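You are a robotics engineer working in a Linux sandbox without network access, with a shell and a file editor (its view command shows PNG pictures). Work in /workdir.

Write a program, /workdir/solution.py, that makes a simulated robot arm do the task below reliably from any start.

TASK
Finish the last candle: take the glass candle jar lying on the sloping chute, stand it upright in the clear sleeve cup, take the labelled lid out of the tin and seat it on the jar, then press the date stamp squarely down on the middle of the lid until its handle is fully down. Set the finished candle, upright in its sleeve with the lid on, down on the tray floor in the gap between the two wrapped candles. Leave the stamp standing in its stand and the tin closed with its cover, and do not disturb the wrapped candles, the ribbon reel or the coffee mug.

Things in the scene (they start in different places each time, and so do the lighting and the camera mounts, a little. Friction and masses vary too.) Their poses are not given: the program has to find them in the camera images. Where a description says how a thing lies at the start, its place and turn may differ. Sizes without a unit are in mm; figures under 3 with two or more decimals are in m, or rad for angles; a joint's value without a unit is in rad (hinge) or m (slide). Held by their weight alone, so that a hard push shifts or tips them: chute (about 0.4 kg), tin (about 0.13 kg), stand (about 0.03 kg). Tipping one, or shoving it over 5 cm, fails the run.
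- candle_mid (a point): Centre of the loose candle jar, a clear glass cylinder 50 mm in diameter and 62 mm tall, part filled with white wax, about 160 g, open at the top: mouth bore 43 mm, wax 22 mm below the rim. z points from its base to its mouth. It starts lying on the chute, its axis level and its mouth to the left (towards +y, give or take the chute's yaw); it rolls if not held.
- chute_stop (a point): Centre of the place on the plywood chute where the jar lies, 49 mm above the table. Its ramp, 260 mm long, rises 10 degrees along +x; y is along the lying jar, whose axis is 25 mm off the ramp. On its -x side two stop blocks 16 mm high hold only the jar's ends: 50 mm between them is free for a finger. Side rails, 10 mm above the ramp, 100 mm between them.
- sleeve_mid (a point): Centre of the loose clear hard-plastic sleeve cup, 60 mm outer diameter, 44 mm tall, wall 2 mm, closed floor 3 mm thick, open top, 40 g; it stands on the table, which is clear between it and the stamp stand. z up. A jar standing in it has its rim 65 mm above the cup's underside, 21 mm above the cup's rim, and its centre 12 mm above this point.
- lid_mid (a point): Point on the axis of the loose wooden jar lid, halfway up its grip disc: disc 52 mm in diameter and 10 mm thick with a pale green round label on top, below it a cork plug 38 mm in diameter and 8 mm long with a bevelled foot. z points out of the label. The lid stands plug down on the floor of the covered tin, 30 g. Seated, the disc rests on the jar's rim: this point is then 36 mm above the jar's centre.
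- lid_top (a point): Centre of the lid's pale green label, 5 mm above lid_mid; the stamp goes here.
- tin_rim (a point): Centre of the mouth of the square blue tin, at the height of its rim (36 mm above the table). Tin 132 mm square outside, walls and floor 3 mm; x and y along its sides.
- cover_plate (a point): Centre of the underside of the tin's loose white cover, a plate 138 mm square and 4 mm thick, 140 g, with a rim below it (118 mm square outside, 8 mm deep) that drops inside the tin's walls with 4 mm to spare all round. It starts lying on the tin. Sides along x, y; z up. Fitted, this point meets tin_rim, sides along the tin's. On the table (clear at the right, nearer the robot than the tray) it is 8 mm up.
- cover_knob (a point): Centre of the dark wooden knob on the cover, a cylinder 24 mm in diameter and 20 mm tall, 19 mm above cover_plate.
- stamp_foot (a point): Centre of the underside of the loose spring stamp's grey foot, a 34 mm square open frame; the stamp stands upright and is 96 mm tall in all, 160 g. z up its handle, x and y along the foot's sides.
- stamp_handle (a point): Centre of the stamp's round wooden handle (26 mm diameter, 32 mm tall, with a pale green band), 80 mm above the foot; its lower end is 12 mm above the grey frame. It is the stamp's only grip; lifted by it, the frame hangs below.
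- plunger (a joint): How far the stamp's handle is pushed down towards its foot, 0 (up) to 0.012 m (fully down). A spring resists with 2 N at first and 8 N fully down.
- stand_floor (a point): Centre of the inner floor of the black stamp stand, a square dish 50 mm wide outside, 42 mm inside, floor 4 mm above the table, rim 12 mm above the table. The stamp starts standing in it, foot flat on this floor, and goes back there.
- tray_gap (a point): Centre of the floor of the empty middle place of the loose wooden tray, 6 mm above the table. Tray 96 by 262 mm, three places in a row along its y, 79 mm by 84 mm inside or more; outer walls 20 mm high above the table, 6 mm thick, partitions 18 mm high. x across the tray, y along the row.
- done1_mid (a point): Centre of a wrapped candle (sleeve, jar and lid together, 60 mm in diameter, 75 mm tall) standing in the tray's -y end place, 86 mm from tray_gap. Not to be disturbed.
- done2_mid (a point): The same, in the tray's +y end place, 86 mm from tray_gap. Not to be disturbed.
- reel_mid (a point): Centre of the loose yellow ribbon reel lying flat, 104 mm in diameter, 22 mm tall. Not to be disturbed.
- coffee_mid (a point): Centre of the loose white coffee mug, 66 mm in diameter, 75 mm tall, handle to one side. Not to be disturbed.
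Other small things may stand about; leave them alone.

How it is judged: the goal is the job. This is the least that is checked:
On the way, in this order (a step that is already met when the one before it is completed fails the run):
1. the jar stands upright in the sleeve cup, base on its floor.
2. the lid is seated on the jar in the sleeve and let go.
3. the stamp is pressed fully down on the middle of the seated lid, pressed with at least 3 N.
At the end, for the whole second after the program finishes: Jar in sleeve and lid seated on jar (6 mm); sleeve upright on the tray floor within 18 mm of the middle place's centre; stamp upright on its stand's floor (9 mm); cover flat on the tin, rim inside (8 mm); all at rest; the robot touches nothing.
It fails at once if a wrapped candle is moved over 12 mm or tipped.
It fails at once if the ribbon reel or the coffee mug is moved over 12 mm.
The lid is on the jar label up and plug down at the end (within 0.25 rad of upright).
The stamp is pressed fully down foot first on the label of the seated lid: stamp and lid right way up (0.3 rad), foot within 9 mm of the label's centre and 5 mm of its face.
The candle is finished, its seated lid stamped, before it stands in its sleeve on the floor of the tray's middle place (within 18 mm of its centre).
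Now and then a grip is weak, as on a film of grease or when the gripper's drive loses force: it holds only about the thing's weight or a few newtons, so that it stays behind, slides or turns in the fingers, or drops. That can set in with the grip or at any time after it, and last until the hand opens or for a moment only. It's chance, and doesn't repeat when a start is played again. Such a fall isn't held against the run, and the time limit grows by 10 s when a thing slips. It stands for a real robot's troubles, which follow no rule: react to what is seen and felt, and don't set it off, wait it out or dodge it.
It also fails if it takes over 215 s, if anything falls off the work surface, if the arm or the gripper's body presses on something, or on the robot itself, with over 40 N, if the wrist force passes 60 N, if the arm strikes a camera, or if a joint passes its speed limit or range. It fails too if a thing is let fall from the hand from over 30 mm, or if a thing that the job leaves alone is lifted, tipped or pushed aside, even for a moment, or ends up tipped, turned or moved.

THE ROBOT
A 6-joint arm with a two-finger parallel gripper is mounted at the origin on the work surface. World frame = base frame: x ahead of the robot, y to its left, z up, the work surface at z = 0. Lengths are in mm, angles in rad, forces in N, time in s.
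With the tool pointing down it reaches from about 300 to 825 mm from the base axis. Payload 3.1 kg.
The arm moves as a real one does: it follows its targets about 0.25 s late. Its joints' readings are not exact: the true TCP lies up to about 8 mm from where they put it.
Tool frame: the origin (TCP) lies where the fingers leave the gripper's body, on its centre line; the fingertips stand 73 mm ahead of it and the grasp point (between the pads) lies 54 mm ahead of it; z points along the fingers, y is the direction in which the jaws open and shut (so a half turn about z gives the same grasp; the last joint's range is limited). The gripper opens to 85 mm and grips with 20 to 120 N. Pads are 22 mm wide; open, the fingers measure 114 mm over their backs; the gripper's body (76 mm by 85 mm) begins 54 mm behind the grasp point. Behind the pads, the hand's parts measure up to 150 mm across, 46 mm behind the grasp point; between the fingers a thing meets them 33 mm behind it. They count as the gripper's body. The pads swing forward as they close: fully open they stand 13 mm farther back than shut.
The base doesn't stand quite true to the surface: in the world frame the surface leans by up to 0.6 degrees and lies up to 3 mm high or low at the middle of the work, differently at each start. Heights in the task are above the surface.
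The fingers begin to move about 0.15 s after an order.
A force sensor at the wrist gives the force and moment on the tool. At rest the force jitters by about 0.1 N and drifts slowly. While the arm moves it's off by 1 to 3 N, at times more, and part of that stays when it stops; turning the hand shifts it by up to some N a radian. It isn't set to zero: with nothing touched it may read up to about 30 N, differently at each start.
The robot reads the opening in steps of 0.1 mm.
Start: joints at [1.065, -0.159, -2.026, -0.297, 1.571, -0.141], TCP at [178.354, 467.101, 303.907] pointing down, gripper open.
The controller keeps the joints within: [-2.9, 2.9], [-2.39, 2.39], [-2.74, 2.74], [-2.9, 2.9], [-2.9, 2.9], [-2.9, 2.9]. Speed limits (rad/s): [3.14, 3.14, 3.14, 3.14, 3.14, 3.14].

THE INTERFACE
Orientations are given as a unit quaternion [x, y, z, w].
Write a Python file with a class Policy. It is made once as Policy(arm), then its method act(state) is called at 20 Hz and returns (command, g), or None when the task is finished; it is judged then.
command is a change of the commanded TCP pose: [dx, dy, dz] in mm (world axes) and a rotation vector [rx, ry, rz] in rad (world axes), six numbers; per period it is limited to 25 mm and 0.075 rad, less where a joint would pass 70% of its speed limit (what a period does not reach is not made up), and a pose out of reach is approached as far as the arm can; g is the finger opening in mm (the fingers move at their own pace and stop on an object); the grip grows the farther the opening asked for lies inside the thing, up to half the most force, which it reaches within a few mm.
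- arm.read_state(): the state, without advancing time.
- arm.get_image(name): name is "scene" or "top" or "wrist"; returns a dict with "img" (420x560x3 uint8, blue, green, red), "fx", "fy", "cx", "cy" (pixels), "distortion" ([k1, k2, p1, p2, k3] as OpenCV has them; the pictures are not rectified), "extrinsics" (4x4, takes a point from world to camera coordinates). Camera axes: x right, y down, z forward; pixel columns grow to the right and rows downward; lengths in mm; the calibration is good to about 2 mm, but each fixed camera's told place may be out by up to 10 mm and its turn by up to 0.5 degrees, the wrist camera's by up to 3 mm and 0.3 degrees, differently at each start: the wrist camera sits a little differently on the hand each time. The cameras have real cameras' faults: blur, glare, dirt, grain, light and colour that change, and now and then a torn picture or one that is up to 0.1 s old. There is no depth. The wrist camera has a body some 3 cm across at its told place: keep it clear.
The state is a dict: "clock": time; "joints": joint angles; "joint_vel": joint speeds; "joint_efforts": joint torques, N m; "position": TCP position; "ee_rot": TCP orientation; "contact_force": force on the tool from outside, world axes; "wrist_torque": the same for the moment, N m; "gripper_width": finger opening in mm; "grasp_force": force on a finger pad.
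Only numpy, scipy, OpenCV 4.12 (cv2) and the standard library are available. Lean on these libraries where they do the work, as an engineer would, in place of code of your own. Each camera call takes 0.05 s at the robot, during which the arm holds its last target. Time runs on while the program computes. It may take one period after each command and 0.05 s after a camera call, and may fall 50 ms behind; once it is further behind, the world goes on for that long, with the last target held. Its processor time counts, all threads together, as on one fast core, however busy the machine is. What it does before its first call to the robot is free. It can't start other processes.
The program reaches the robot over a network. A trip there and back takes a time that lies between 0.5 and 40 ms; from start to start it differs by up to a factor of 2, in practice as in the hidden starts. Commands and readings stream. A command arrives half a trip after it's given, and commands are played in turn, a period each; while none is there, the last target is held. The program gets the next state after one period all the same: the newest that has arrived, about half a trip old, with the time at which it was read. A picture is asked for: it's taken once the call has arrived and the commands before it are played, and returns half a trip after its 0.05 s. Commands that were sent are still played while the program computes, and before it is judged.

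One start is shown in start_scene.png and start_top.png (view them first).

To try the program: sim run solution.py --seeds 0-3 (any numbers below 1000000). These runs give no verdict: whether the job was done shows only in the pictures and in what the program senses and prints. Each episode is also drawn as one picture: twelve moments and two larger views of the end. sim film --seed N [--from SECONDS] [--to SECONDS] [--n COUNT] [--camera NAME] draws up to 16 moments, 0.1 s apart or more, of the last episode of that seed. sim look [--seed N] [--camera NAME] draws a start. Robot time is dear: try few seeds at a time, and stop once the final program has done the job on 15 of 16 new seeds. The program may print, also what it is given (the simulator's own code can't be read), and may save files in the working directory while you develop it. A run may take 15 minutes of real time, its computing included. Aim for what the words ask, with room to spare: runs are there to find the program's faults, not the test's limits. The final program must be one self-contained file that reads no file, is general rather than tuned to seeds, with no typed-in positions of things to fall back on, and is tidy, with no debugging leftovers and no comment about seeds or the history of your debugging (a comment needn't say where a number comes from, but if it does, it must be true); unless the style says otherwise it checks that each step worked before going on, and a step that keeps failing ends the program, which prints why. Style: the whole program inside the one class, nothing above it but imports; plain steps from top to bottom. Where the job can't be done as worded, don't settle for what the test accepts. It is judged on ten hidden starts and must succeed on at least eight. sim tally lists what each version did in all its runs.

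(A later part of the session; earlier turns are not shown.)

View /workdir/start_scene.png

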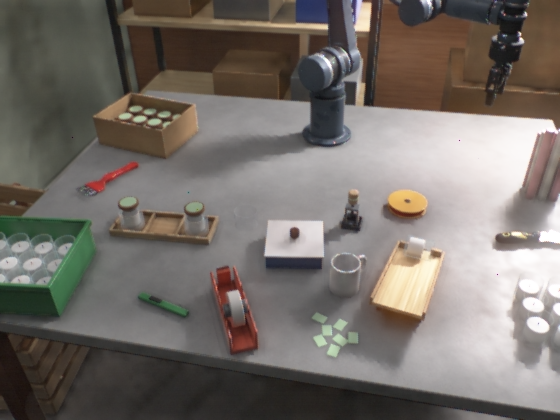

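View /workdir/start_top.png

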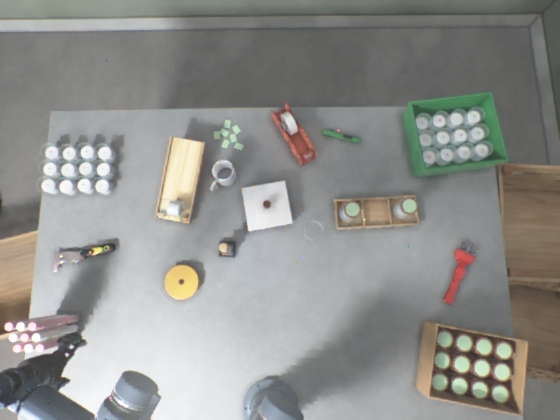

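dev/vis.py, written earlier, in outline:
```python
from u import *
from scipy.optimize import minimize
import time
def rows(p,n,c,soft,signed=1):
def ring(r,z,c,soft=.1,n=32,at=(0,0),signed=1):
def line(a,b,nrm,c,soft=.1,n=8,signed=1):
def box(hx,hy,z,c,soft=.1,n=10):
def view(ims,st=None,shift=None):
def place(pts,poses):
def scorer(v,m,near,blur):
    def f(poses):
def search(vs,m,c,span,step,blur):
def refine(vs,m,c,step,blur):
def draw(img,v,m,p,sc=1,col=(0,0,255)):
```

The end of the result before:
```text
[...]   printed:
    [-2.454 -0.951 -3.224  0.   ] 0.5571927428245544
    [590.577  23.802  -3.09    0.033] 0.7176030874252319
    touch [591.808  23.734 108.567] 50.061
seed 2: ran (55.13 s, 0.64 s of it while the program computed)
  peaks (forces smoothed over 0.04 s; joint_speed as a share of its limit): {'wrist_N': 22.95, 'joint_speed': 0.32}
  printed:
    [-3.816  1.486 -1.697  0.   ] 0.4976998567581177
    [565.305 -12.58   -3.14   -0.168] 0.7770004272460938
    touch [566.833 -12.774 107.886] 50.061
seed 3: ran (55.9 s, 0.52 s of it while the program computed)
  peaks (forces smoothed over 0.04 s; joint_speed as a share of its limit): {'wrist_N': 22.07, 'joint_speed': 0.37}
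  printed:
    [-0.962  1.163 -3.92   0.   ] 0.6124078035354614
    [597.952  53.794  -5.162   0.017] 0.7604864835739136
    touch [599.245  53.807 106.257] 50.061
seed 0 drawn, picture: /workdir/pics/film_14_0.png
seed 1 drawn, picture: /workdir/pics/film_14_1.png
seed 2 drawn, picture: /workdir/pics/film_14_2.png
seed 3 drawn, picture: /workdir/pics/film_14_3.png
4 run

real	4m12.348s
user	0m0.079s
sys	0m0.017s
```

```bash
cd /workdir/dev; ls data; cat > v3.py <<'E'
from vis import *
out=[]
for f in sorted(glob.glob('data/p2_*')):
    log,pics=load(f)
    out.append([show(view(p[2])) for p in pics if p[0] in('jar','sleeve','sleeve2','stamp','stamp2','heldcover','parked','tin')])
cv2.imwrite('a.png',grid([o[i] for i in range(4) for o in out[:4]],4));cv2.imwrite('b.png',grid([o[i] for i in range(4,8) for o in out[:4]],4))
for st,p,q,tag in log:
    if tag in('touch','touched','close','touch2','open') : print(tag,round(st['clock'],2),p[2].round(2),st['position']-p,st['contact_force'],st['gripper_width'],round(st['grasp_force'],1))
for st,p,q,tag in log[::3]:
    if tag in('lift','carry','lower') : print(tag,round(st['clock'],2),p[2].round(2),st['position']-p,st['contact_force'],st['gripper_width'],round(st['grasp_force'],1))
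E
python3 v3.py
```

View /workdir/dev/a.png

View /workdir/dev/b.png

```text
p1_00.pkl
p1_01.pkl
p1_02.pkl
p1_03.pkl
p1_04.pkl
p1_05.pkl
p1_06.pkl
p1_07.pkl
p2_00.pkl
p2_01.pkl
p2_02.pkl
p2_03.pkl
touch 36.23 114.51 [0.066 0.015 0.529] [ 0.978 -4.227 -1.756] 50.061 0.0
touch 36.28 114.11 [0.054 0.017 0.889] [ 0.859 -4.167 -1.82 ] 50.061 0.0
touch 36.33 113.71 [0.063 0.015 1.224] [ 0.9   -4.328 -1.801] 50.061 0.0
touch 36.38 113.31 [0.052 0.014 1.451] [ 1.044 -4.4   -1.489] 50.061 0.0
touch 36.43 112.91 [0.032 0.017 1.605] [ 0.998 -4.482 -1.808] 50.061 0.0
touch 36.48 112.51 [0.021 0.008 1.714] [ 0.924 -4.284 -1.765] 50.061 0.0
touch 36.53 112.11 [0.018 0.008 1.802] [ 0.892 -4.091 -1.791] 50.061 0.0
touch 36.58 111.71 [0.008 0.002 1.843] [ 0.724 -4.304 -1.777] 50.061 0.0
touch 36.63 111.31 [0.006 0.006 1.889] [ 0.655 -4.142 -1.762] 50.061 0.0
touch 36.68 110.91 [0.001 0.007 1.903] [ 0.925 -4.35  -1.488] 50.061 0.0
touch 36.73 110.51 [-0.002  0.001  1.923] [ 0.938 -4.115 -1.802] 50.061 0.0
touch 36.78 110.11 [0.002 0.006 1.943] [ 1.089 -4.235 -1.975] 50.061 0.0
touch 36.83 109.71 [-0.002  0.005  1.949] [ 0.655 -4.546 -2.06 ] 50.061 0.0
touch 36.88 109.31 [-0.001  0.001  1.954] [ 0.692 -4.563 -1.842] 50.061 0.0
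touch 36.93 108.91 [-0.004  0.008  1.955] [ 0.877 -3.977 -1.741] 50.061 0.0
touch 36.98 108.51 [ 0.005 -0.001  1.968] [ 0.758 -4.197 -1.583] 50.061 0.0
touch 37.03 108.11 [-0.005  0.005  1.957] [ 0.776 -4.401 -1.649] 50.061 0.0
touch 37.08 107.71 [-0.001  0.012  1.966] [ 0.828 -4.279 -1.649] 50.061 0.0
touch 37.13 107.31 [0.001 0.007 1.967] [ 0.913 -4.272 -1.965] 50.061 0.0
touch 37.18 106.91 [0.001 0.009 1.97 ] [ 0.883 -3.99  -1.878] 50.061 0.0
touch 37.23 106.51 [0.015 0.005 2.006] [-0.458 -4.197  1.425] 50.061 1.9
touch 37.28 106.11 [ 0.241 -0.002  2.418] [-0.477 -4.014  2.762] 50.061 2.5
touch 37.33 106.11 [ 0.445 -0.017  2.415] [-0.71  -3.785  4.445] 50.061 3.3
touch 37.38 106.11 [ 0.651 -0.042  2.434] [-0.531 -3.59   5.653] 50.061 3.8
touch 37.43 106.11 [ 0.818 -0.05   2.441] [-0.739 -3.886  6.48 ] 50.061 4.0
touch 37.48 106.11 [ 0.941 -0.056  2.444] [-0.562 -3.979  6.843] 50.061 4.3
touch 37.53 106.11 [ 1.026 -0.062  2.443] [-0.879 -4.046  7.509] 50.061 4.7
touch 37.58 106.11 [ 1.091 -0.075  2.452] [-1.035 -3.92   8.056] 50.061 4.9
touch 37.63 106.11 [ 1.137 -0.068  2.45 ] [-1.083 -3.923  8.24 ] 50.061 5.0
touch 37.68 106.11 [ 1.168 -0.068  2.46 ] [-1.129 -3.987  8.302] 50.061 5.1
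touch 37.73 106.11 [ 1.187 -0.077  2.456] [-1.192 -3.901  8.43 ] 50.061 5.1
touch 37.78 106.11 [ 1.198 -0.073  2.452] [-1.116 -3.979  8.63 ] 50.061 5.2
touch 37.83 106.11 [ 1.213 -0.073  2.458] [-1.242 -4.098  8.632] 50.061 5.2
touch 37.88 106.11 [ 1.221 -0.08   2.457] [-1.104 -4.086  8.632] 50.061 5.2
touch 37.93 106.11 [ 1.22  -0.075  2.459] [-1.234 -3.966  8.597] 50.061 5.2
touch 37.98 106.11 [ 1.224 -0.076  2.456] [-1.211 -4.022  8.548] 50.061 5.2
touch 38.03 106.11 [ 1.228 -0.075  2.46 ] [-1.244 -4.157  8.613] 50.061 5.2
touch 38.08 106.11 [ 1.231 -0.069  2.457] [-1.255 -3.981  8.647] 50.061 5.2
touched 38.13 106.4 [ 1.197 -0.073  2.169] [-1.194 -3.978  8.537] 50.061 5.2
touched 38.18 107.2 [ 1.105 -0.07   1.373] [-1.207 -3.963  8.557] 50.061 5.2
touched 38.23 108.37 [ 0.967 -0.061  0.205] [-1.153 -3.959  8.553] 50.061 5.2
touched 38.28 109.79 [ 0.799 -0.051 -1.217] [-1.279 -4.043  8.737] 50.061 5.2
touched 38.33 111.34 [ 0.615 -0.038 -2.772] [-1.347 -3.927  8.685] 50.061 5.2
touched 38.38 112.89 [ 0.432 -0.03  -4.317] [-1.268 -3.901  8.692] 50.061 5.2
touched 38.43 114.31 [ 0.248 -0.023 -5.756] [-0.673 -3.675  9.502] 50.061 5.6
touched 38.48 115.48 [-0.062 -0.038 -6.935] [ 3.262 -4.038  6.894] 50.061 4.3
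touched 38.53 116.27 [-0.665  0.015 -7.769] [ 3.034 -4.203  4.987] 50.061 3.4
touched 38.58 116.57 [-1.262  0.067 -8.09 ] [ 2.284 -4.132  2.199] 50.061 2.2
touched 38.63 116.57 [-1.83   0.108 -8.136] [ 2.038 -3.885  0.331] 50.061 1.3
touched 38.68 116.57 [-2.497  0.169 -8.169] [ 1.109 -3.811 -1.898] 50.061 0.1
touched 38.73 116.57 [-2.883  0.211 -7.806] [ 0.852 -4.012 -2.027] 50.061 0.0
touched 38.78 116.57 [-2.902  0.195 -6.827] [ 0.742 -4.377 -1.638] 50.061 0.0
touched 38.83 116.57 [-2.526  0.195 -5.629] [ 0.894 -4.32  -1.945] 50.061 0.0
touched 38.88 116.57 [-1.924  0.115 -4.228] [ 0.819 -4.189 -2.557] 50.061 0.0
touched 38.93 116.57 [-1.418  0.108 -3.075] [ 0.814 -3.711 -1.888] 50.061 0.0
touched 38.98 116.57 [-1.074  0.041 -2.268] [ 0.649 -4.03  -1.902] 50.061 0.0
touched 39.03 116.57 [-0.82   0.049 -1.674] [ 0.549 -3.622 -1.884] 50.061 0.0
touched 39.08 116.57 [-0.629  0.024 -1.23 ] [ 0.721 -3.987 -2.11 ] 50.061 0.0
touched 39.13 116.57 [-0.481  0.014 -0.906] [ 0.665 -4.224 -2.039] 50.061 0.0
touched 39.18 116.57 [-0.368  0.011 -0.659] [ 0.986 -3.919 -1.679] 50.061 0.0
touched 39.23 116.57 [-0.272 -0.012 -0.472] [ 0.823 -3.935 -1.942] 50.061 0.0
touched 39.28 116.57 [-0.21   0.    -0.348] [ 0.624 -4.06  -1.906] 50.061 0.0
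touched 39.33 116.57 [-0.162 -0.024 -0.261] [ 0.751 -3.893 -1.932] 50.061 0.0
touched 39.38 116.57 [-0.125  0.    -0.191] [ 0.918 -3.961 -2.074] 50.061 0.0
close 39.43 116.57 [-0.095 -0.013 -0.138] [ 0.969 -4.062 -1.899] 50.061 0.0
close 39.48 116.57 [-0.075 -0.017 -0.105] [ 0.821 -4.092 -1.96 ] 50.061 0.0
close 39.53 116.57 [-0.053 -0.026 -0.076] [ 0.871 -4.196 -1.894] 50.061 0.0
close 39.58 116.57 [-0.034 -0.021 -0.041] [ 0.924 -4.236 -2.013] 45.264 0.0
close 39.63 116.57 [-0.02  -0.01  -0.024] [ 1.064 -4.125 -1.975] 38.007 0.0
close 39.68 116.57 [-0.015 -0.023 -0.021] [ 0.944 -4.145 -1.948] 30.504000000000005 0.0
close 39.73 116.57 [ 0.068 -0.006  0.061] [-3.176 -2.985  6.447] 23.124000000000002 18.5
close 39.78 116.57 [ 0.241 -0.046  0.404] [ 1.544 -4.102 -0.944] 21.771 60.1
close 39.83 116.57 [ 0.173 -0.043  0.326] [ 0.595 -4.11  -1.886] 21.771 60.0
close 39.88 116.57 [ 0.174 -0.047  0.321] [ 0.75  -4.175 -1.77 ] 21.771 60.1
close 39.93 116.57 [ 0.172 -0.047  0.318] [ 0.779 -4.268 -1.726] 21.771 60.1
close 39.98 116.57 [ 0.175 -0.047  0.329] [ 0.768 -4.241 -1.752] 21.771 60.1
close 40.03 116.57 [ 0.171 -0.045  0.316] [ 0.953 -4.256 -1.631] 21.771 60.1
close 40.08 116.57 [ 0.174 -0.044  0.319] [ 0.749 -4.268 -1.648] 21.771 60.1
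close 40.13 116.57 [ 0.175 -0.043  0.316] [ 0.826 -4.172 -1.599] 21.771 60.1
close 40.18 116.57 [ 0.173 -0.045  0.321] [ 0.823 -4.279 -1.774] 21.771 60.1
close 40.23 116.57 [ 0.171 -0.042  0.316] [ 0.815 -4.105 -1.607] 21.771 60.1
close 40.28 116.57 [ 0.173 -0.045  0.315] [ 0.784 -4.153 -1.594] 21.771 60.1
close 40.33 116.57 [ 0.177 -0.044  0.323] [ 0.737 -4.243 -1.691] 21.771 60.1
close 40.38 116.57 [ 0.171 -0.047  0.315] [ 0.787 -4.259 -1.456] 21.771 60.1
close 40.43 116.57 [ 0.174 -0.048  0.321] [ 0.875 -4.21  -1.629] 21.771 60.1
close 40.48 116.57 [ 0.172 -0.045  0.317] [ 0.815 -4.181 -1.62 ] 21.771 60.1
close 40.53 116.57 [ 0.176 -0.049  0.323] [ 0.736 -4.171 -1.587] 21.771 60.1
close 40.58 116.57 [ 0.174 -0.047  0.321] [ 0.869 -4.206 -1.702] 21.771 60.1
touch2 46.36 99.82 [ 0.204 -0.13   1.103] [ 0.954 -4.194 -3.284] 21.771 59.8
touch2 46.41 99.07 [ 0.18  -0.095  1.762] [ 0.716 -3.981 -3.202] 21.771 59.8
touch2 46.46 98.32 [ 0.167 -0.092  2.355] [ 0.768 -4.092 -2.999] 21.771 59.8
touch2 46.51 97.57 [ 0.147 -0.067  2.778] [ 0.649 -4.142 -2.795] 21.771 59.8
touch2 46.56 96.82 [ 0.126 -0.036  3.067] [ 0.643 -4.289 -2.879] 21.771 59.8
touch2 46.61 96.07 [ 0.104 -0.009  3.265] [ 0.591 -4.29  -2.834] 21.771 59.8
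touch2 46.66 95.32 [0.082 0.002 3.402] [ 0.586 -4.1   -3.271] 21.771 59.8
touch2 46.71 94.57 [0.073 0.024 3.488] [ 1.195 -4.402 -3.687] 21.771 59.8
touch2 46.76 93.82 [0.063 0.029 3.551] [ 0.924 -4.702 -3.261] 21.771 59.8
touch2 46.81 93.07 [0.057 0.034 3.596] [ 1.111 -4.407 -3.386] 21.771 59.8
touch2 46.86 92.32 [0.054 0.04  3.623] [ 1.014 -3.996 -3.303] 21.771 59.8
touch2 46.91 91.57 [0.04  0.045 3.631] [ 0.831 -4.051 -3.32 ] 21.771 59.8
touch2 46.96 90.82 [-0.111 -0.138  3.654] [ 0.238 -3.769 -2.897] 21.771 59.8
touch2 47.01 90.07 [-0.146 -0.182  3.673] [ 0.602 -4.247 -2.945] 21.771 59.8
touch2 47.06 89.32 [-0.178 -0.211  3.673] [ 0.776 -3.91  -3.046] 21.771 59.8
touch2 47.11 88.57 [-0.171 -0.205  3.68 ] [ 1.143 -3.975 -3.331] 21.771 59.8
touch2 47.16 87.82 [-0.176 -0.212  3.689] [ 0.958 -4.073 -3.346] 21.771 59.8
touch2 47.21 87.07 [-0.114 -0.274  3.832] [ 0.341 -3.696  1.176] 21.771 60.3
touch2 47.26 87.07 [ 0.201 -0.619  3.809] [ 0.247 -3.145  3.576] 21.771 60.5
touch2 47.31 87.07 [ 0.481 -0.941  3.78 ] [-0.155 -2.712  7.322] 21.771 61.0
touch2 47.36 87.07 [ 0.7   -1.195  3.757] [-0.65  -2.508 10.217] 21.771 61.3
touch2 47.41 87.07 [ 0.857 -1.379  3.729] [-0.549 -2.413 12.021] 21.771 61.5
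touch2 47.46 87.07 [ 0.981 -1.526  3.729] [-0.793 -2.105 13.43 ] 21.771 61.6
touch2 47.51 87.07 [ 1.064 -1.622  3.717] [-0.75  -1.86  14.032] 21.771 61.7
touch2 47.56 87.07 [ 1.13  -1.688  3.713] [-0.758 -1.752 14.384] 21.771 61.8
touch2 47.61 87.07 [ 1.168 -1.737  3.71 ] [-1.064 -1.898 14.783] 21.771 61.8
touch2 47.66 87.07 [ 1.194 -1.771  3.708] [-1.093 -1.799 15.178] 21.771 61.9
touch2 47.71 87.07 [ 1.214 -1.792  3.7  ] [-1.088 -1.73  15.228] 21.771 61.9
touch2 47.76 87.07 [ 1.231 -1.808  3.704] [-1.218 -1.669 15.397] 21.771 61.9
touch2 47.81 87.07 [ 1.237 -1.814  3.701] [-1.143 -1.639 15.543] 21.771 61.9
touch2 47.86 87.07 [ 1.247 -1.818  3.701] [-1.116 -1.644 15.534] 21.771 61.9
touch2 47.91 87.07 [ 1.248 -1.827  3.704] [-1.185 -1.64  15.481] 21.771 61.9
touch2 47.96 87.07 [ 1.252 -1.83   3.703] [-1.129 -1.621 15.573] 21.771 61.9
touch2 48.01 87.07 [ 1.25  -1.832  3.699] [-1.023 -1.657 15.584] 21.771 61.9
open 48.06 87.07 [ 1.253 -1.836  3.701] [-1.201 -1.687 15.631] 21.771 61.9
open 48.11 87.07 [ 1.256 -1.833  3.703] [-1.266 -1.599 15.555] 21.771 61.9
open 48.16 87.07 [ 1.252 -1.834  3.702] [-1.247 -1.545 15.636] 21.771 61.9
open 48.21 87.07 [ 0.756 -1.367  2.482] [ 2.479 -4.633 -1.238] 26.568 0.0
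open 48.26 87.07 [ 0.111 -0.452  0.734] [ 0.579 -3.666 -2.345] 33.825 0.0
open 48.31 87.07 [ 0.291 -0.814  1.154] [ 1.208 -4.749 -0.841] 41.328 0.0
open 48.36 87.07 [ 0.136 -0.466  0.596] [ 0.946 -3.807 -2.467] 48.708 0.0
open 48.41 87.07 [ 0.154 -0.663  0.742] [ 0.998 -4.562 -1.426] 56.08800000000001 0.0
open 48.46 87.07 [ 0.146 -0.51   0.602] [ 0.946 -4.115 -1.921] 63.46800000000001 0.0
open 48.51 87.07 [ 0.093 -0.569  0.607] [ 0.957 -4.434 -1.449] 70.479 0.0
open 48.56 87.07 [-0.012 -0.344  0.304] [ 1.296 -4.287 -1.904] 77.24400000000001 0.0
open 48.61 87.07 [-0.082 -0.36   0.244] [ 0.692 -4.506 -1.529] 83.64 0.0
open 48.66 87.07 [-0.074 -0.29   0.196] [ 0.844 -4.172 -1.862] 84.993 0.0
open 48.71 87.07 [-0.165 -0.245  0.059] [ 0.949 -4.37  -1.883] 84.993 0.0
open 48.76 87.07 [-0.132 -0.229  0.084] [ 1.146 -4.173 -1.807] 84.993 0.0
open 48.81 87.07 [-0.2   -0.191 -0.022] [ 0.849 -4.297 -1.932] 84.993 0.0
open 48.86 87.07 [-0.187 -0.177 -0.013] [ 1.052 -4.232 -1.792] 84.993 0.0
open 48.91 87.07 [-0.212 -0.156 -0.058] [ 1.063 -4.19  -1.777] 84.993 0.0
open 48.96 87.07 [-0.217 -0.148 -0.069] [ 0.915 -4.258 -1.809] 84.993 0.0
open 49.01 87.07 [-0.232 -0.143 -0.086] [ 1.109 -4.299 -1.688] 84.993 0.0
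open 49.06 87.07 [-0.241 -0.132 -0.107] [ 1.062 -4.4   -1.603] 84.993 0.0
open 49.11 87.07 [-0.238 -0.12  -0.115] [ 0.968 -4.322 -1.694] 84.993 0.0
open 49.16 87.07 [-0.253 -0.124 -0.128] [ 1.054 -4.463 -1.702] 84.993 0.0
open 49.21 87.07 [-0.245 -0.105 -0.132] [ 0.97  -4.391 -1.724] 84.993 0.0
lift 40.68 125.93 [ 0.173 -0.042 -9.043] [ 0.809 -4.214 -1.636] 21.771 60.1
lift 40.83 161.57 [ -1.126   0.045 -40.967] [ 1.303 -3.635 -4.512] 21.771 59.8
lift 40.98 197.21 [ -0.025  -0.034 -53.581] [ 0.703 -3.466 -2.163] 21.771 59.8
lift 41.13 206.57 [  1.071  -0.094 -31.358] [ 2.275 -4.105 -1.812] 21.771 59.9
lift 41.28 206.57 [  0.932  -0.083 -10.448] [ 1.869 -3.733 -2.09 ] 21.771 59.9
lift 41.43 206.57 [ 0.069 -0.023 -3.818] [ 0.66  -4.209 -2.658] 21.771 59.9
lift 41.58 206.57 [-0.147 -0.01  -1.649] [ 0.803 -4.484 -3.132] 21.771 59.8
lift 41.73 206.57 [-0.127 -0.014 -0.763] [ 0.715 -4.097 -3.2  ] 21.771 59.8
lift 41.88 206.57 [-0.075 -0.017 -0.348] [ 0.957 -4.473 -3.252] 21.771 59.8
carry 42.21 206.57 [3.05  5.134 0.027] [ 0.925 -4.317 -3.282] 21.771 59.8
carry 42.36 206.57 [11.823 16.797  2.883] [ 2.413 -3.947 -2.779] 21.771 59.8
carry 42.51 206.57 [18.221 29.04   1.419] [ 2.039 -4.259 -2.8  ] 21.771 59.8
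carry 42.66 206.57 [24.63  39.805  0.844] [ 0.185 -3.345 -2.541] 21.771 59.8
carry 42.81 206.57 [30.033 48.433  0.68 ] [ 2.156 -2.876 -3.264] 21.771 59.8
carry 42.96 206.57 [34.274 54.736  0.927] [ 1.21  -4.846 -4.074] 21.771 59.8
carry 43.11 206.57 [36.973 58.588  1.121] [-0.98  -3.223 -3.717] 21.771 59.8
carry 43.26 206.57 [38.085 60.01   1.239] [ 0.622 -4.179 -4.299] 21.771 59.8
carry 43.41 206.57 [37.579 58.995  1.27 ] [-0.285 -5.261 -2.314] 21.771 59.8
carry 43.56 206.57 [35.446 55.557  1.261] [-1.767 -3.719 -3.008] 21.771 59.8
carry 43.71 206.57 [31.642 49.592  1.235] [-0.273 -4.559 -2.106] 21.771 59.8
carry 43.86 206.57 [25.521 40.31   1.207] [ 0.858 -4.25  -4.008] 21.771 59.8
carry 44.01 206.57 [14.619 26.799  1.22 ] [ 0.314 -4.912 -2.726] 21.771 59.8
carry 44.16 206.57 [ 5.306 14.749 -0.025] [ 1.074 -4.812 -3.349] 21.771 59.9
carry 44.31 206.57 [1.169 4.9   0.4  ] [ 0.606 -3.993 -3.603] 21.771 59.8
carry 44.46 206.57 [0.142 1.672 0.02 ] [ 0.937 -4.221 -3.131] 21.771 59.8
carry 44.61 206.57 [ 0.064  0.707 -0.097] [ 1.025 -4.228 -3.256] 21.771 59.8
carry 44.76 206.57 [ 0.07   0.348 -0.096] [ 0.972 -4.15  -3.46 ] 21.771 59.8
carry 44.91 206.57 [ 0.052  0.173 -0.06 ] [ 1.059 -4.205 -3.285] 21.771 59.8
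lower 45.06 197.33 [0.059 0.042 9.208] [ 0.891 -4.191 -3.322] 21.771 59.8
lower 45.21 160.77 [ 2.044 -2.231 43.774] [ 0.922 -4.496 -1.59 ] 21.771 59.9
lower 45.36 119.92 [ 3.017 -3.291 62.177] [ 0.995 -3.905 -1.693] 21.771 59.9
lower 45.51 100.57 [ 3.333 -3.751 46.823] [-0.052 -4.822 -3.112] 21.771 59.9
lower 45.66 100.57 [ 2.753 -3.096 19.379] [ 1.378 -4.632 -4.612] 21.771 59.8
lower 45.81 100.57 [ 2.172 -2.412  7.894] [ 0.631 -4.583 -3.535] 21.771 59.8
lower 45.96 100.57 [ 1.137 -1.219  3.121] [ 1.169 -4.259 -3.319] 21.771 59.8
lower 46.11 100.57 [ 0.587 -0.573  1.343] [ 1.076 -3.782 -3.399] 21.771 59.8
lower 46.26 100.57 [ 0.309 -0.252  0.61 ] [ 0.795 -4.288 -3.169] 21.771 59.8
```

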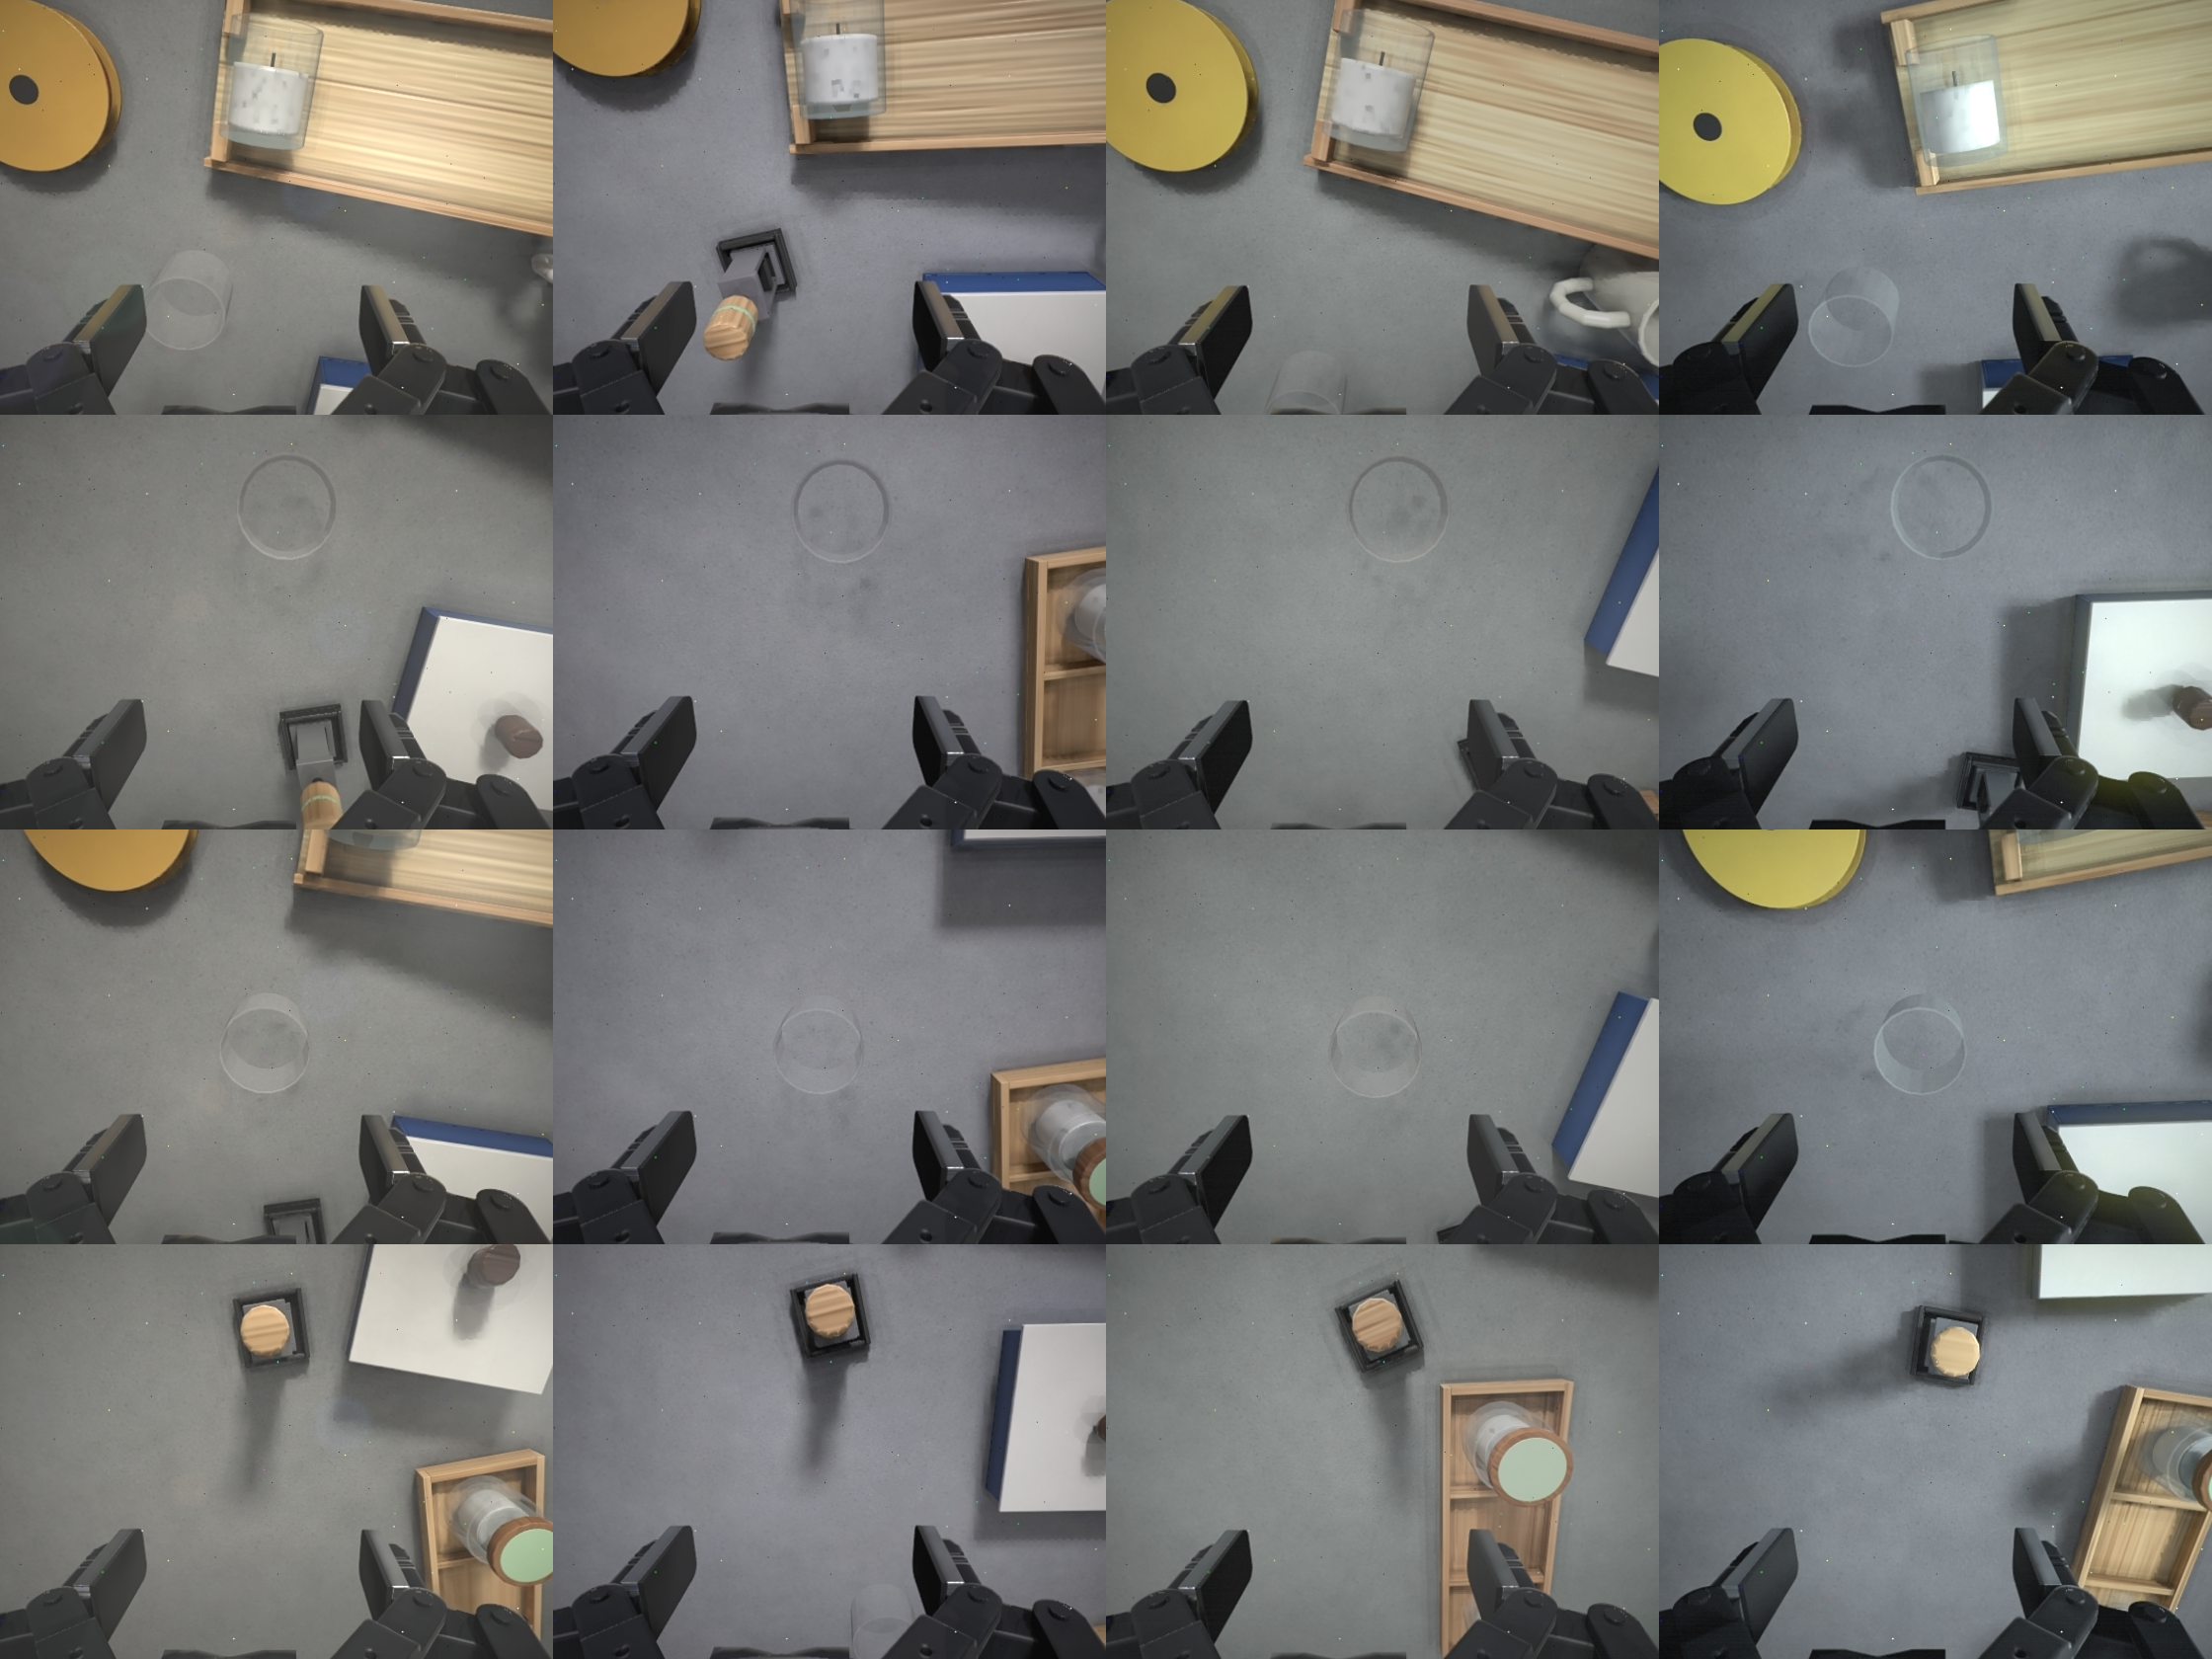

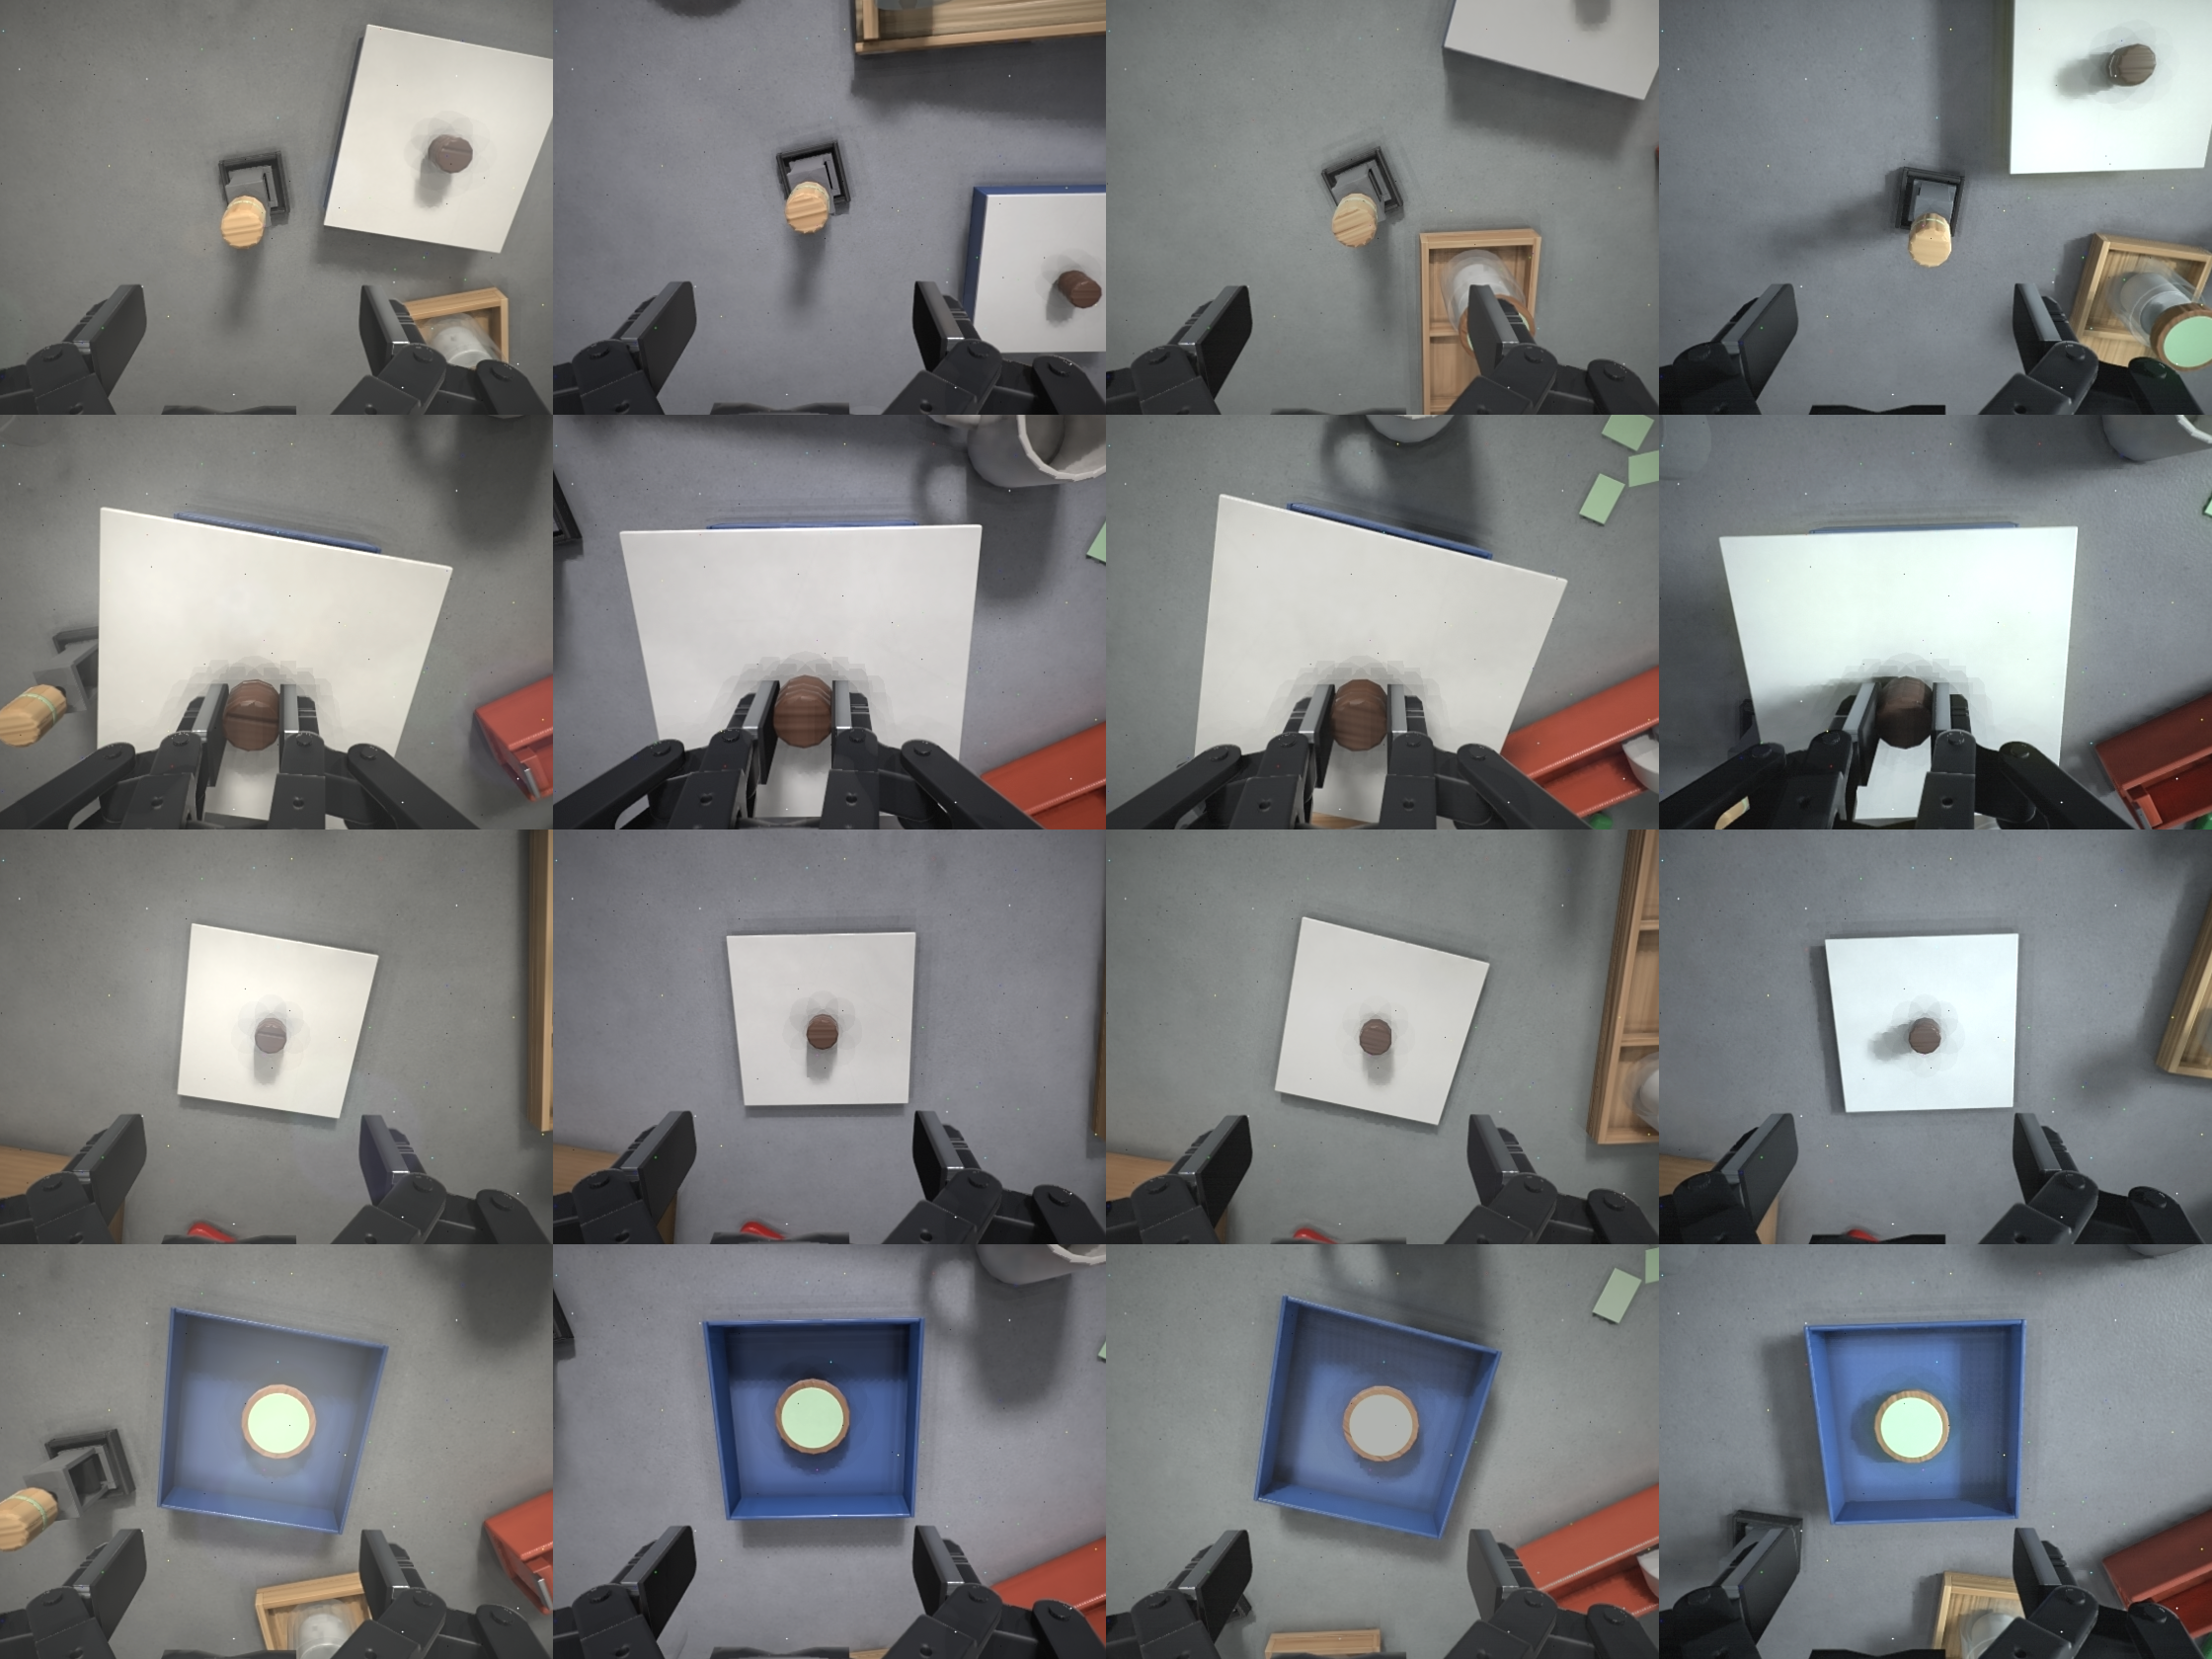

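```bash
cd /workdir/dev; cat > v4.py <<'E'
from vis import *
def fit(vs,m,c,span=(20,20,10,.1),yaw=True):
    G,S=search(vs,m,c,span if yaw else (*span[:3],0),(1.5,1.5,4,.03),1.5);p=G[S.argmax()].astype(float)
    for _ in range(2): p,q=refine(vs,m,p,(.7,.7,1,.01*yaw),.8)
    return p,q
M['handle']=ring(13,100,WARM,.2);M['stand']=box(25,25,12,-LIGHT,.2)
M['tin']=box(66,66,36,-WARM,.2);M['lid']=np.vstack([ring(26,21,WARM,.2)]);M['label']=ring(21.5,21,-WARM,.2)
for f in sorted(glob.glob('data/p2_*')):
    log,pics=load(f);print(f)
    sh=[]
    for tag,n,ims,st,info in pics:
        if tag in('fingers','survey','sleeve'):
            v=view(ims,st);vt=dict(v,E=v['E']@v['H'])
            G,S=search([vt],M['fingers'],np.zeros(4),(5,5,6,0),(1,1,2,1),1.5);p,q=refine([vt],M['fingers'],G[S.argmax()],(.5,.5,1,0),.8);sh.append(p[:3]);print('  f',p,q,st['gripper_width'])
    shift=sh[0]-[-2,.3,-1.7];V={};I={}
    for tag,n,ims,st,info in pics:
        if n=='wrist': V[tag]=v=view(ims,st,shift);I[tag]=info
        if tag=='cal': c,q=fit([v],M['cover'],info);print('  cal',c,round(q,2))
    for n,m in(('sleeve','sleeve'),('stamp','handle'),('stamp','stand')):
        for vs in([V[n]],[V[n+'2']],[V[n],V[n+'2']]): print(' ',m,len(vs),*fit(vs,M[m],I[n].astype(float),yaw=m=='stand'))
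    for m in('tin','lid','label'): print(' ',m,*fit([V['tin']],M[m],c,yaw=m=='tin'))
    print('  parked',*fit([V['parked']],M['cover'],np.array([380,-330,-28,c[3]])))
    v=V['heldcover'];print('  held',*fit([v],M['cover'],c+[0,0,90,0]),v['H'][:3,3])
    print([ (st['position'][2].round(2)) for st,p,q,tag in log if tag=='close'][-1],[ (st['position'][2].round(2)) for st,p,q,tag in log if tag=='touch2'][-1])
E
python3 v4.py
```

```text
data/p2_00.pkl
  f [-3.816  1.486 -1.697  0.   ] 0.4976998567581177 85.36200000000001
  f [-3.843  1.326 -0.928  0.   ] 0.5456047654151917 84.993
  f [-4.059  1.337 -1.048  0.   ] 0.5091996192932129 84.993
  cal [565.369 -12.568  -3.089  -0.169] 0.78
  cal [563.978 -12.156  -2.467  -0.169] 0.78
  cal [564.395 -10.607  -2.817  -0.172] 0.72
  cal [564.509 -11.917  -1.417  -0.167] 0.74
  cal [563.679 -12.627  -2.688  -0.168] 0.79
  cal [565.305 -12.562  -3.121  -0.168] 0.78
  sleeve 1 [409.773 133.296  -2.684   0.   ] 0.6501539349555969
  sleeve 1 [409.326 132.225  -3.162   0.   ] 0.6323453187942505
  sleeve 2 [409.584 133.054  -1.424   0.   ] 0.6135191917419434
  handle 1 [432.595 -49.64   -1.837   0.147] 0.3951849341392517
  handle 1 [433.505 -45.175   4.456   0.147] 0.3393045663833618
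  handle 2 [432.306 -49.441  -4.582   0.147] 0.36193540692329407
  stand 1 [433.023 -50.191  11.204   0.152] 0.4127245545387268
  stand 1 [430.875 -43.838  -7.935   0.061] 0.2784576416015625
  stand 2 [433.669 -50.365  -0.735   0.154] 0.33108556270599365
  tin [565.481 -13.007  -3.041  -0.168] 0.3598577380180359
  lid [574.406 -10.624  -2.749  -0.168] 0.40143072605133057
  label [574.309 -11.969  -6.448  -0.168] 0.3387063145637512
  parked [ 382.951 -331.743  -33.769   -0.165] 0.7824475765228271
  held [566.918 -12.59   86.891  -0.169] 0.5402823090553284 [566.805 -12.687 205.741]
116.21 85.58
data/p2_01.pkl
  f [-0.962  1.163 -3.92   0.   ] 0.6124078035354614 85.36200000000001
  f [-0.494  1.134 -2.036  0.   ] 0.5650777816772461 84.993
  f [-1.405  1.151 -3.051  0.   ] 0.6172900199890137 84.993
  cal [597.927  53.853  -5.212   0.016] 0.76
  cal [596.454  55.627  -4.911   0.019] 0.76
  cal [598.241  57.132  -4.883   0.016] 0.7
  cal [596.678  56.362  -4.187   0.018] 0.72
  cal [596.182  54.638  -5.443   0.017] 0.76
  cal [597.936  53.786  -5.112   0.016] 0.76
  sleeve 1 [ 447.954 -139.291   -1.337    0.   ] 0.43118008971214294
  sleeve 1 [ 447.334 -141.308   -8.497    0.   ] 0.4595809280872345
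  sleeve 2 [ 447.715 -140.021   -5.401    0.   ] 0.392564058303833
  handle 1 [400.274 126.649  -1.328   0.205] 0.38802921772003174
  handle 1 [400.752 129.109  -3.536   0.205] 0.3732471764087677
  handle 2 [400.321 127.454  -7.506   0.205] 0.37436920404434204
  stand 1 [398.588 124.426  10.136   0.216] 0.5337035059928894
  stand 1 [396.236 125.723  -8.84    0.211] 0.41788530349731445
  stand 2 [399.308 125.161   4.914   0.212] 0.44806045293807983
  tin [598.124  53.04   -5.361   0.017] 0.4869534373283386
  lid [594.446  56.902  -3.51    0.016] 0.6023667454719543
  label [594.025  55.421  -7.922   0.016] 0.4801809787750244
  parked [ 382.479 -331.751  -36.359    0.019] 0.7859837412834167
  held [599.628  53.693  84.794   0.022] 0.5598523020744324 [599.209  53.782 204.12 ]
114.56 83.17
data/p2_02.pkl
  f [-2.876  1.949 -3.49   0.   ] 0.5661866068840027 85.36200000000001
  f [-3.181  1.999 -2.901  0.   ] 0.6491932272911072 84.993
  f [-3.462  1.778 -2.411  0.   ] 0.553871214389801 84.993
  cal [645.326  24.247   0.261  -0.237] 0.8
  cal [644.399  25.867   1.093  -0.236] 0.79
  cal [645.884  26.916   0.732  -0.239] 0.77
  cal [644.856  26.13    2.085  -0.238] 0.74
  cal [644.06   25.281   0.255  -0.236] 0.74
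  cal [645.289  24.227   0.307  -0.238] 0.8
  sleeve 1 [422.148  72.959   1.07    0.   ] 0.4885200262069702
  sleeve 1 [421.997  71.463  -0.939   0.   ] 0.5260728001594543
  sleeve 2 [422.295  72.679   1.607   0.   ] 0.4758133888244629
  handle 1 [ 506.758 -126.191   -6.949    0.403] 0.3755248188972473
  handle 1 [ 508.553 -121.599    5.647    0.403] 0.34323179721832275
  handle 2 [ 507.021 -126.259   -5.304    0.403] 0.34035351872444153
  stand 1 [ 506.607 -127.645    6.706    0.384] 0.4823223948478699
  stand 1 [ 507.692 -127.752    1.845    0.386] 0.41095250844955444
  stand 2 [ 507.354 -127.568    1.961    0.387] 0.4345778822898865
  tin [645.052  25.556   0.921  -0.237] 0.45537829399108887
  lid [651.55   25.091   1.108  -0.238] 0.5637243986129761
  label [651.36   23.865  -1.455  -0.238] 0.4575970470905304
  parked [ 381.541 -332.095  -29.865   -0.237] 0.806505560874939
  held [646.69   24.247  89.643  -0.235] 0.5442910194396973 [646.712  24.252 209.337]
119.8 89.75
data/p2_03.pkl
  f [-2.454 -0.951 -3.224  0.   ] 0.5571927428245544 85.36200000000001
  f [-2.909 -1.11  -1.854  0.   ] 0.4687586724758148 84.993
  f [-2.691 -0.993 -2.062  0.   ] 0.45405688881874084 84.993
  cal [590.565  23.781  -3.164   0.035] 0.71
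  cal [589.348  25.009  -2.51    0.032] 0.74
  cal [590.448  26.687  -3.119   0.028] 0.79
  cal [589.812  25.05   -1.223   0.031] 0.73
  cal [589.177  24.498  -2.666   0.031] 0.77
  cal [590.586  23.818  -3.023   0.034] 0.72
  sleeve 1 [424.886 148.045  -2.491   0.   ] 0.6406450867652893
  sleeve 1 [424.751 147.519  -1.657   0.   ] 0.7515177726745605
  sleeve 2 [424.814 147.891  -1.161   0.   ] 0.6865640878677368
  handle 1 [469.183 -77.152  -2.175  -0.163] 0.40758687257766724
  handle 1 [469.265 -75.064   0.484  -0.163] 0.3289145827293396
  handle 2 [469.197 -77.203  -3.93   -0.163] 0.3677899241447449
  stand 1 [469.282 -80.932  -2.199  -0.154] 0.40046244859695435
  stand 1 [464.213 -72.472   5.607  -0.13 ] 0.3763214349746704
  stand 2 [464.889 -80.405  -3.905  -0.152] 0.37034863233566284
  tin [590.522  23.217  -3.104   0.031] 0.48512688279151917
  lid [584.527  21.829  -2.35    0.034] 0.5774393081665039
  label [584.064  20.598  -5.151   0.034] 0.44163984060287476
  parked [ 381.446 -331.797  -28.913    0.03 ] 0.809548556804657
  held [591.399  23.732  87.447   0.027] 0.5299649834632874 [591.769  23.713 206.424]
116.89 90.77
```

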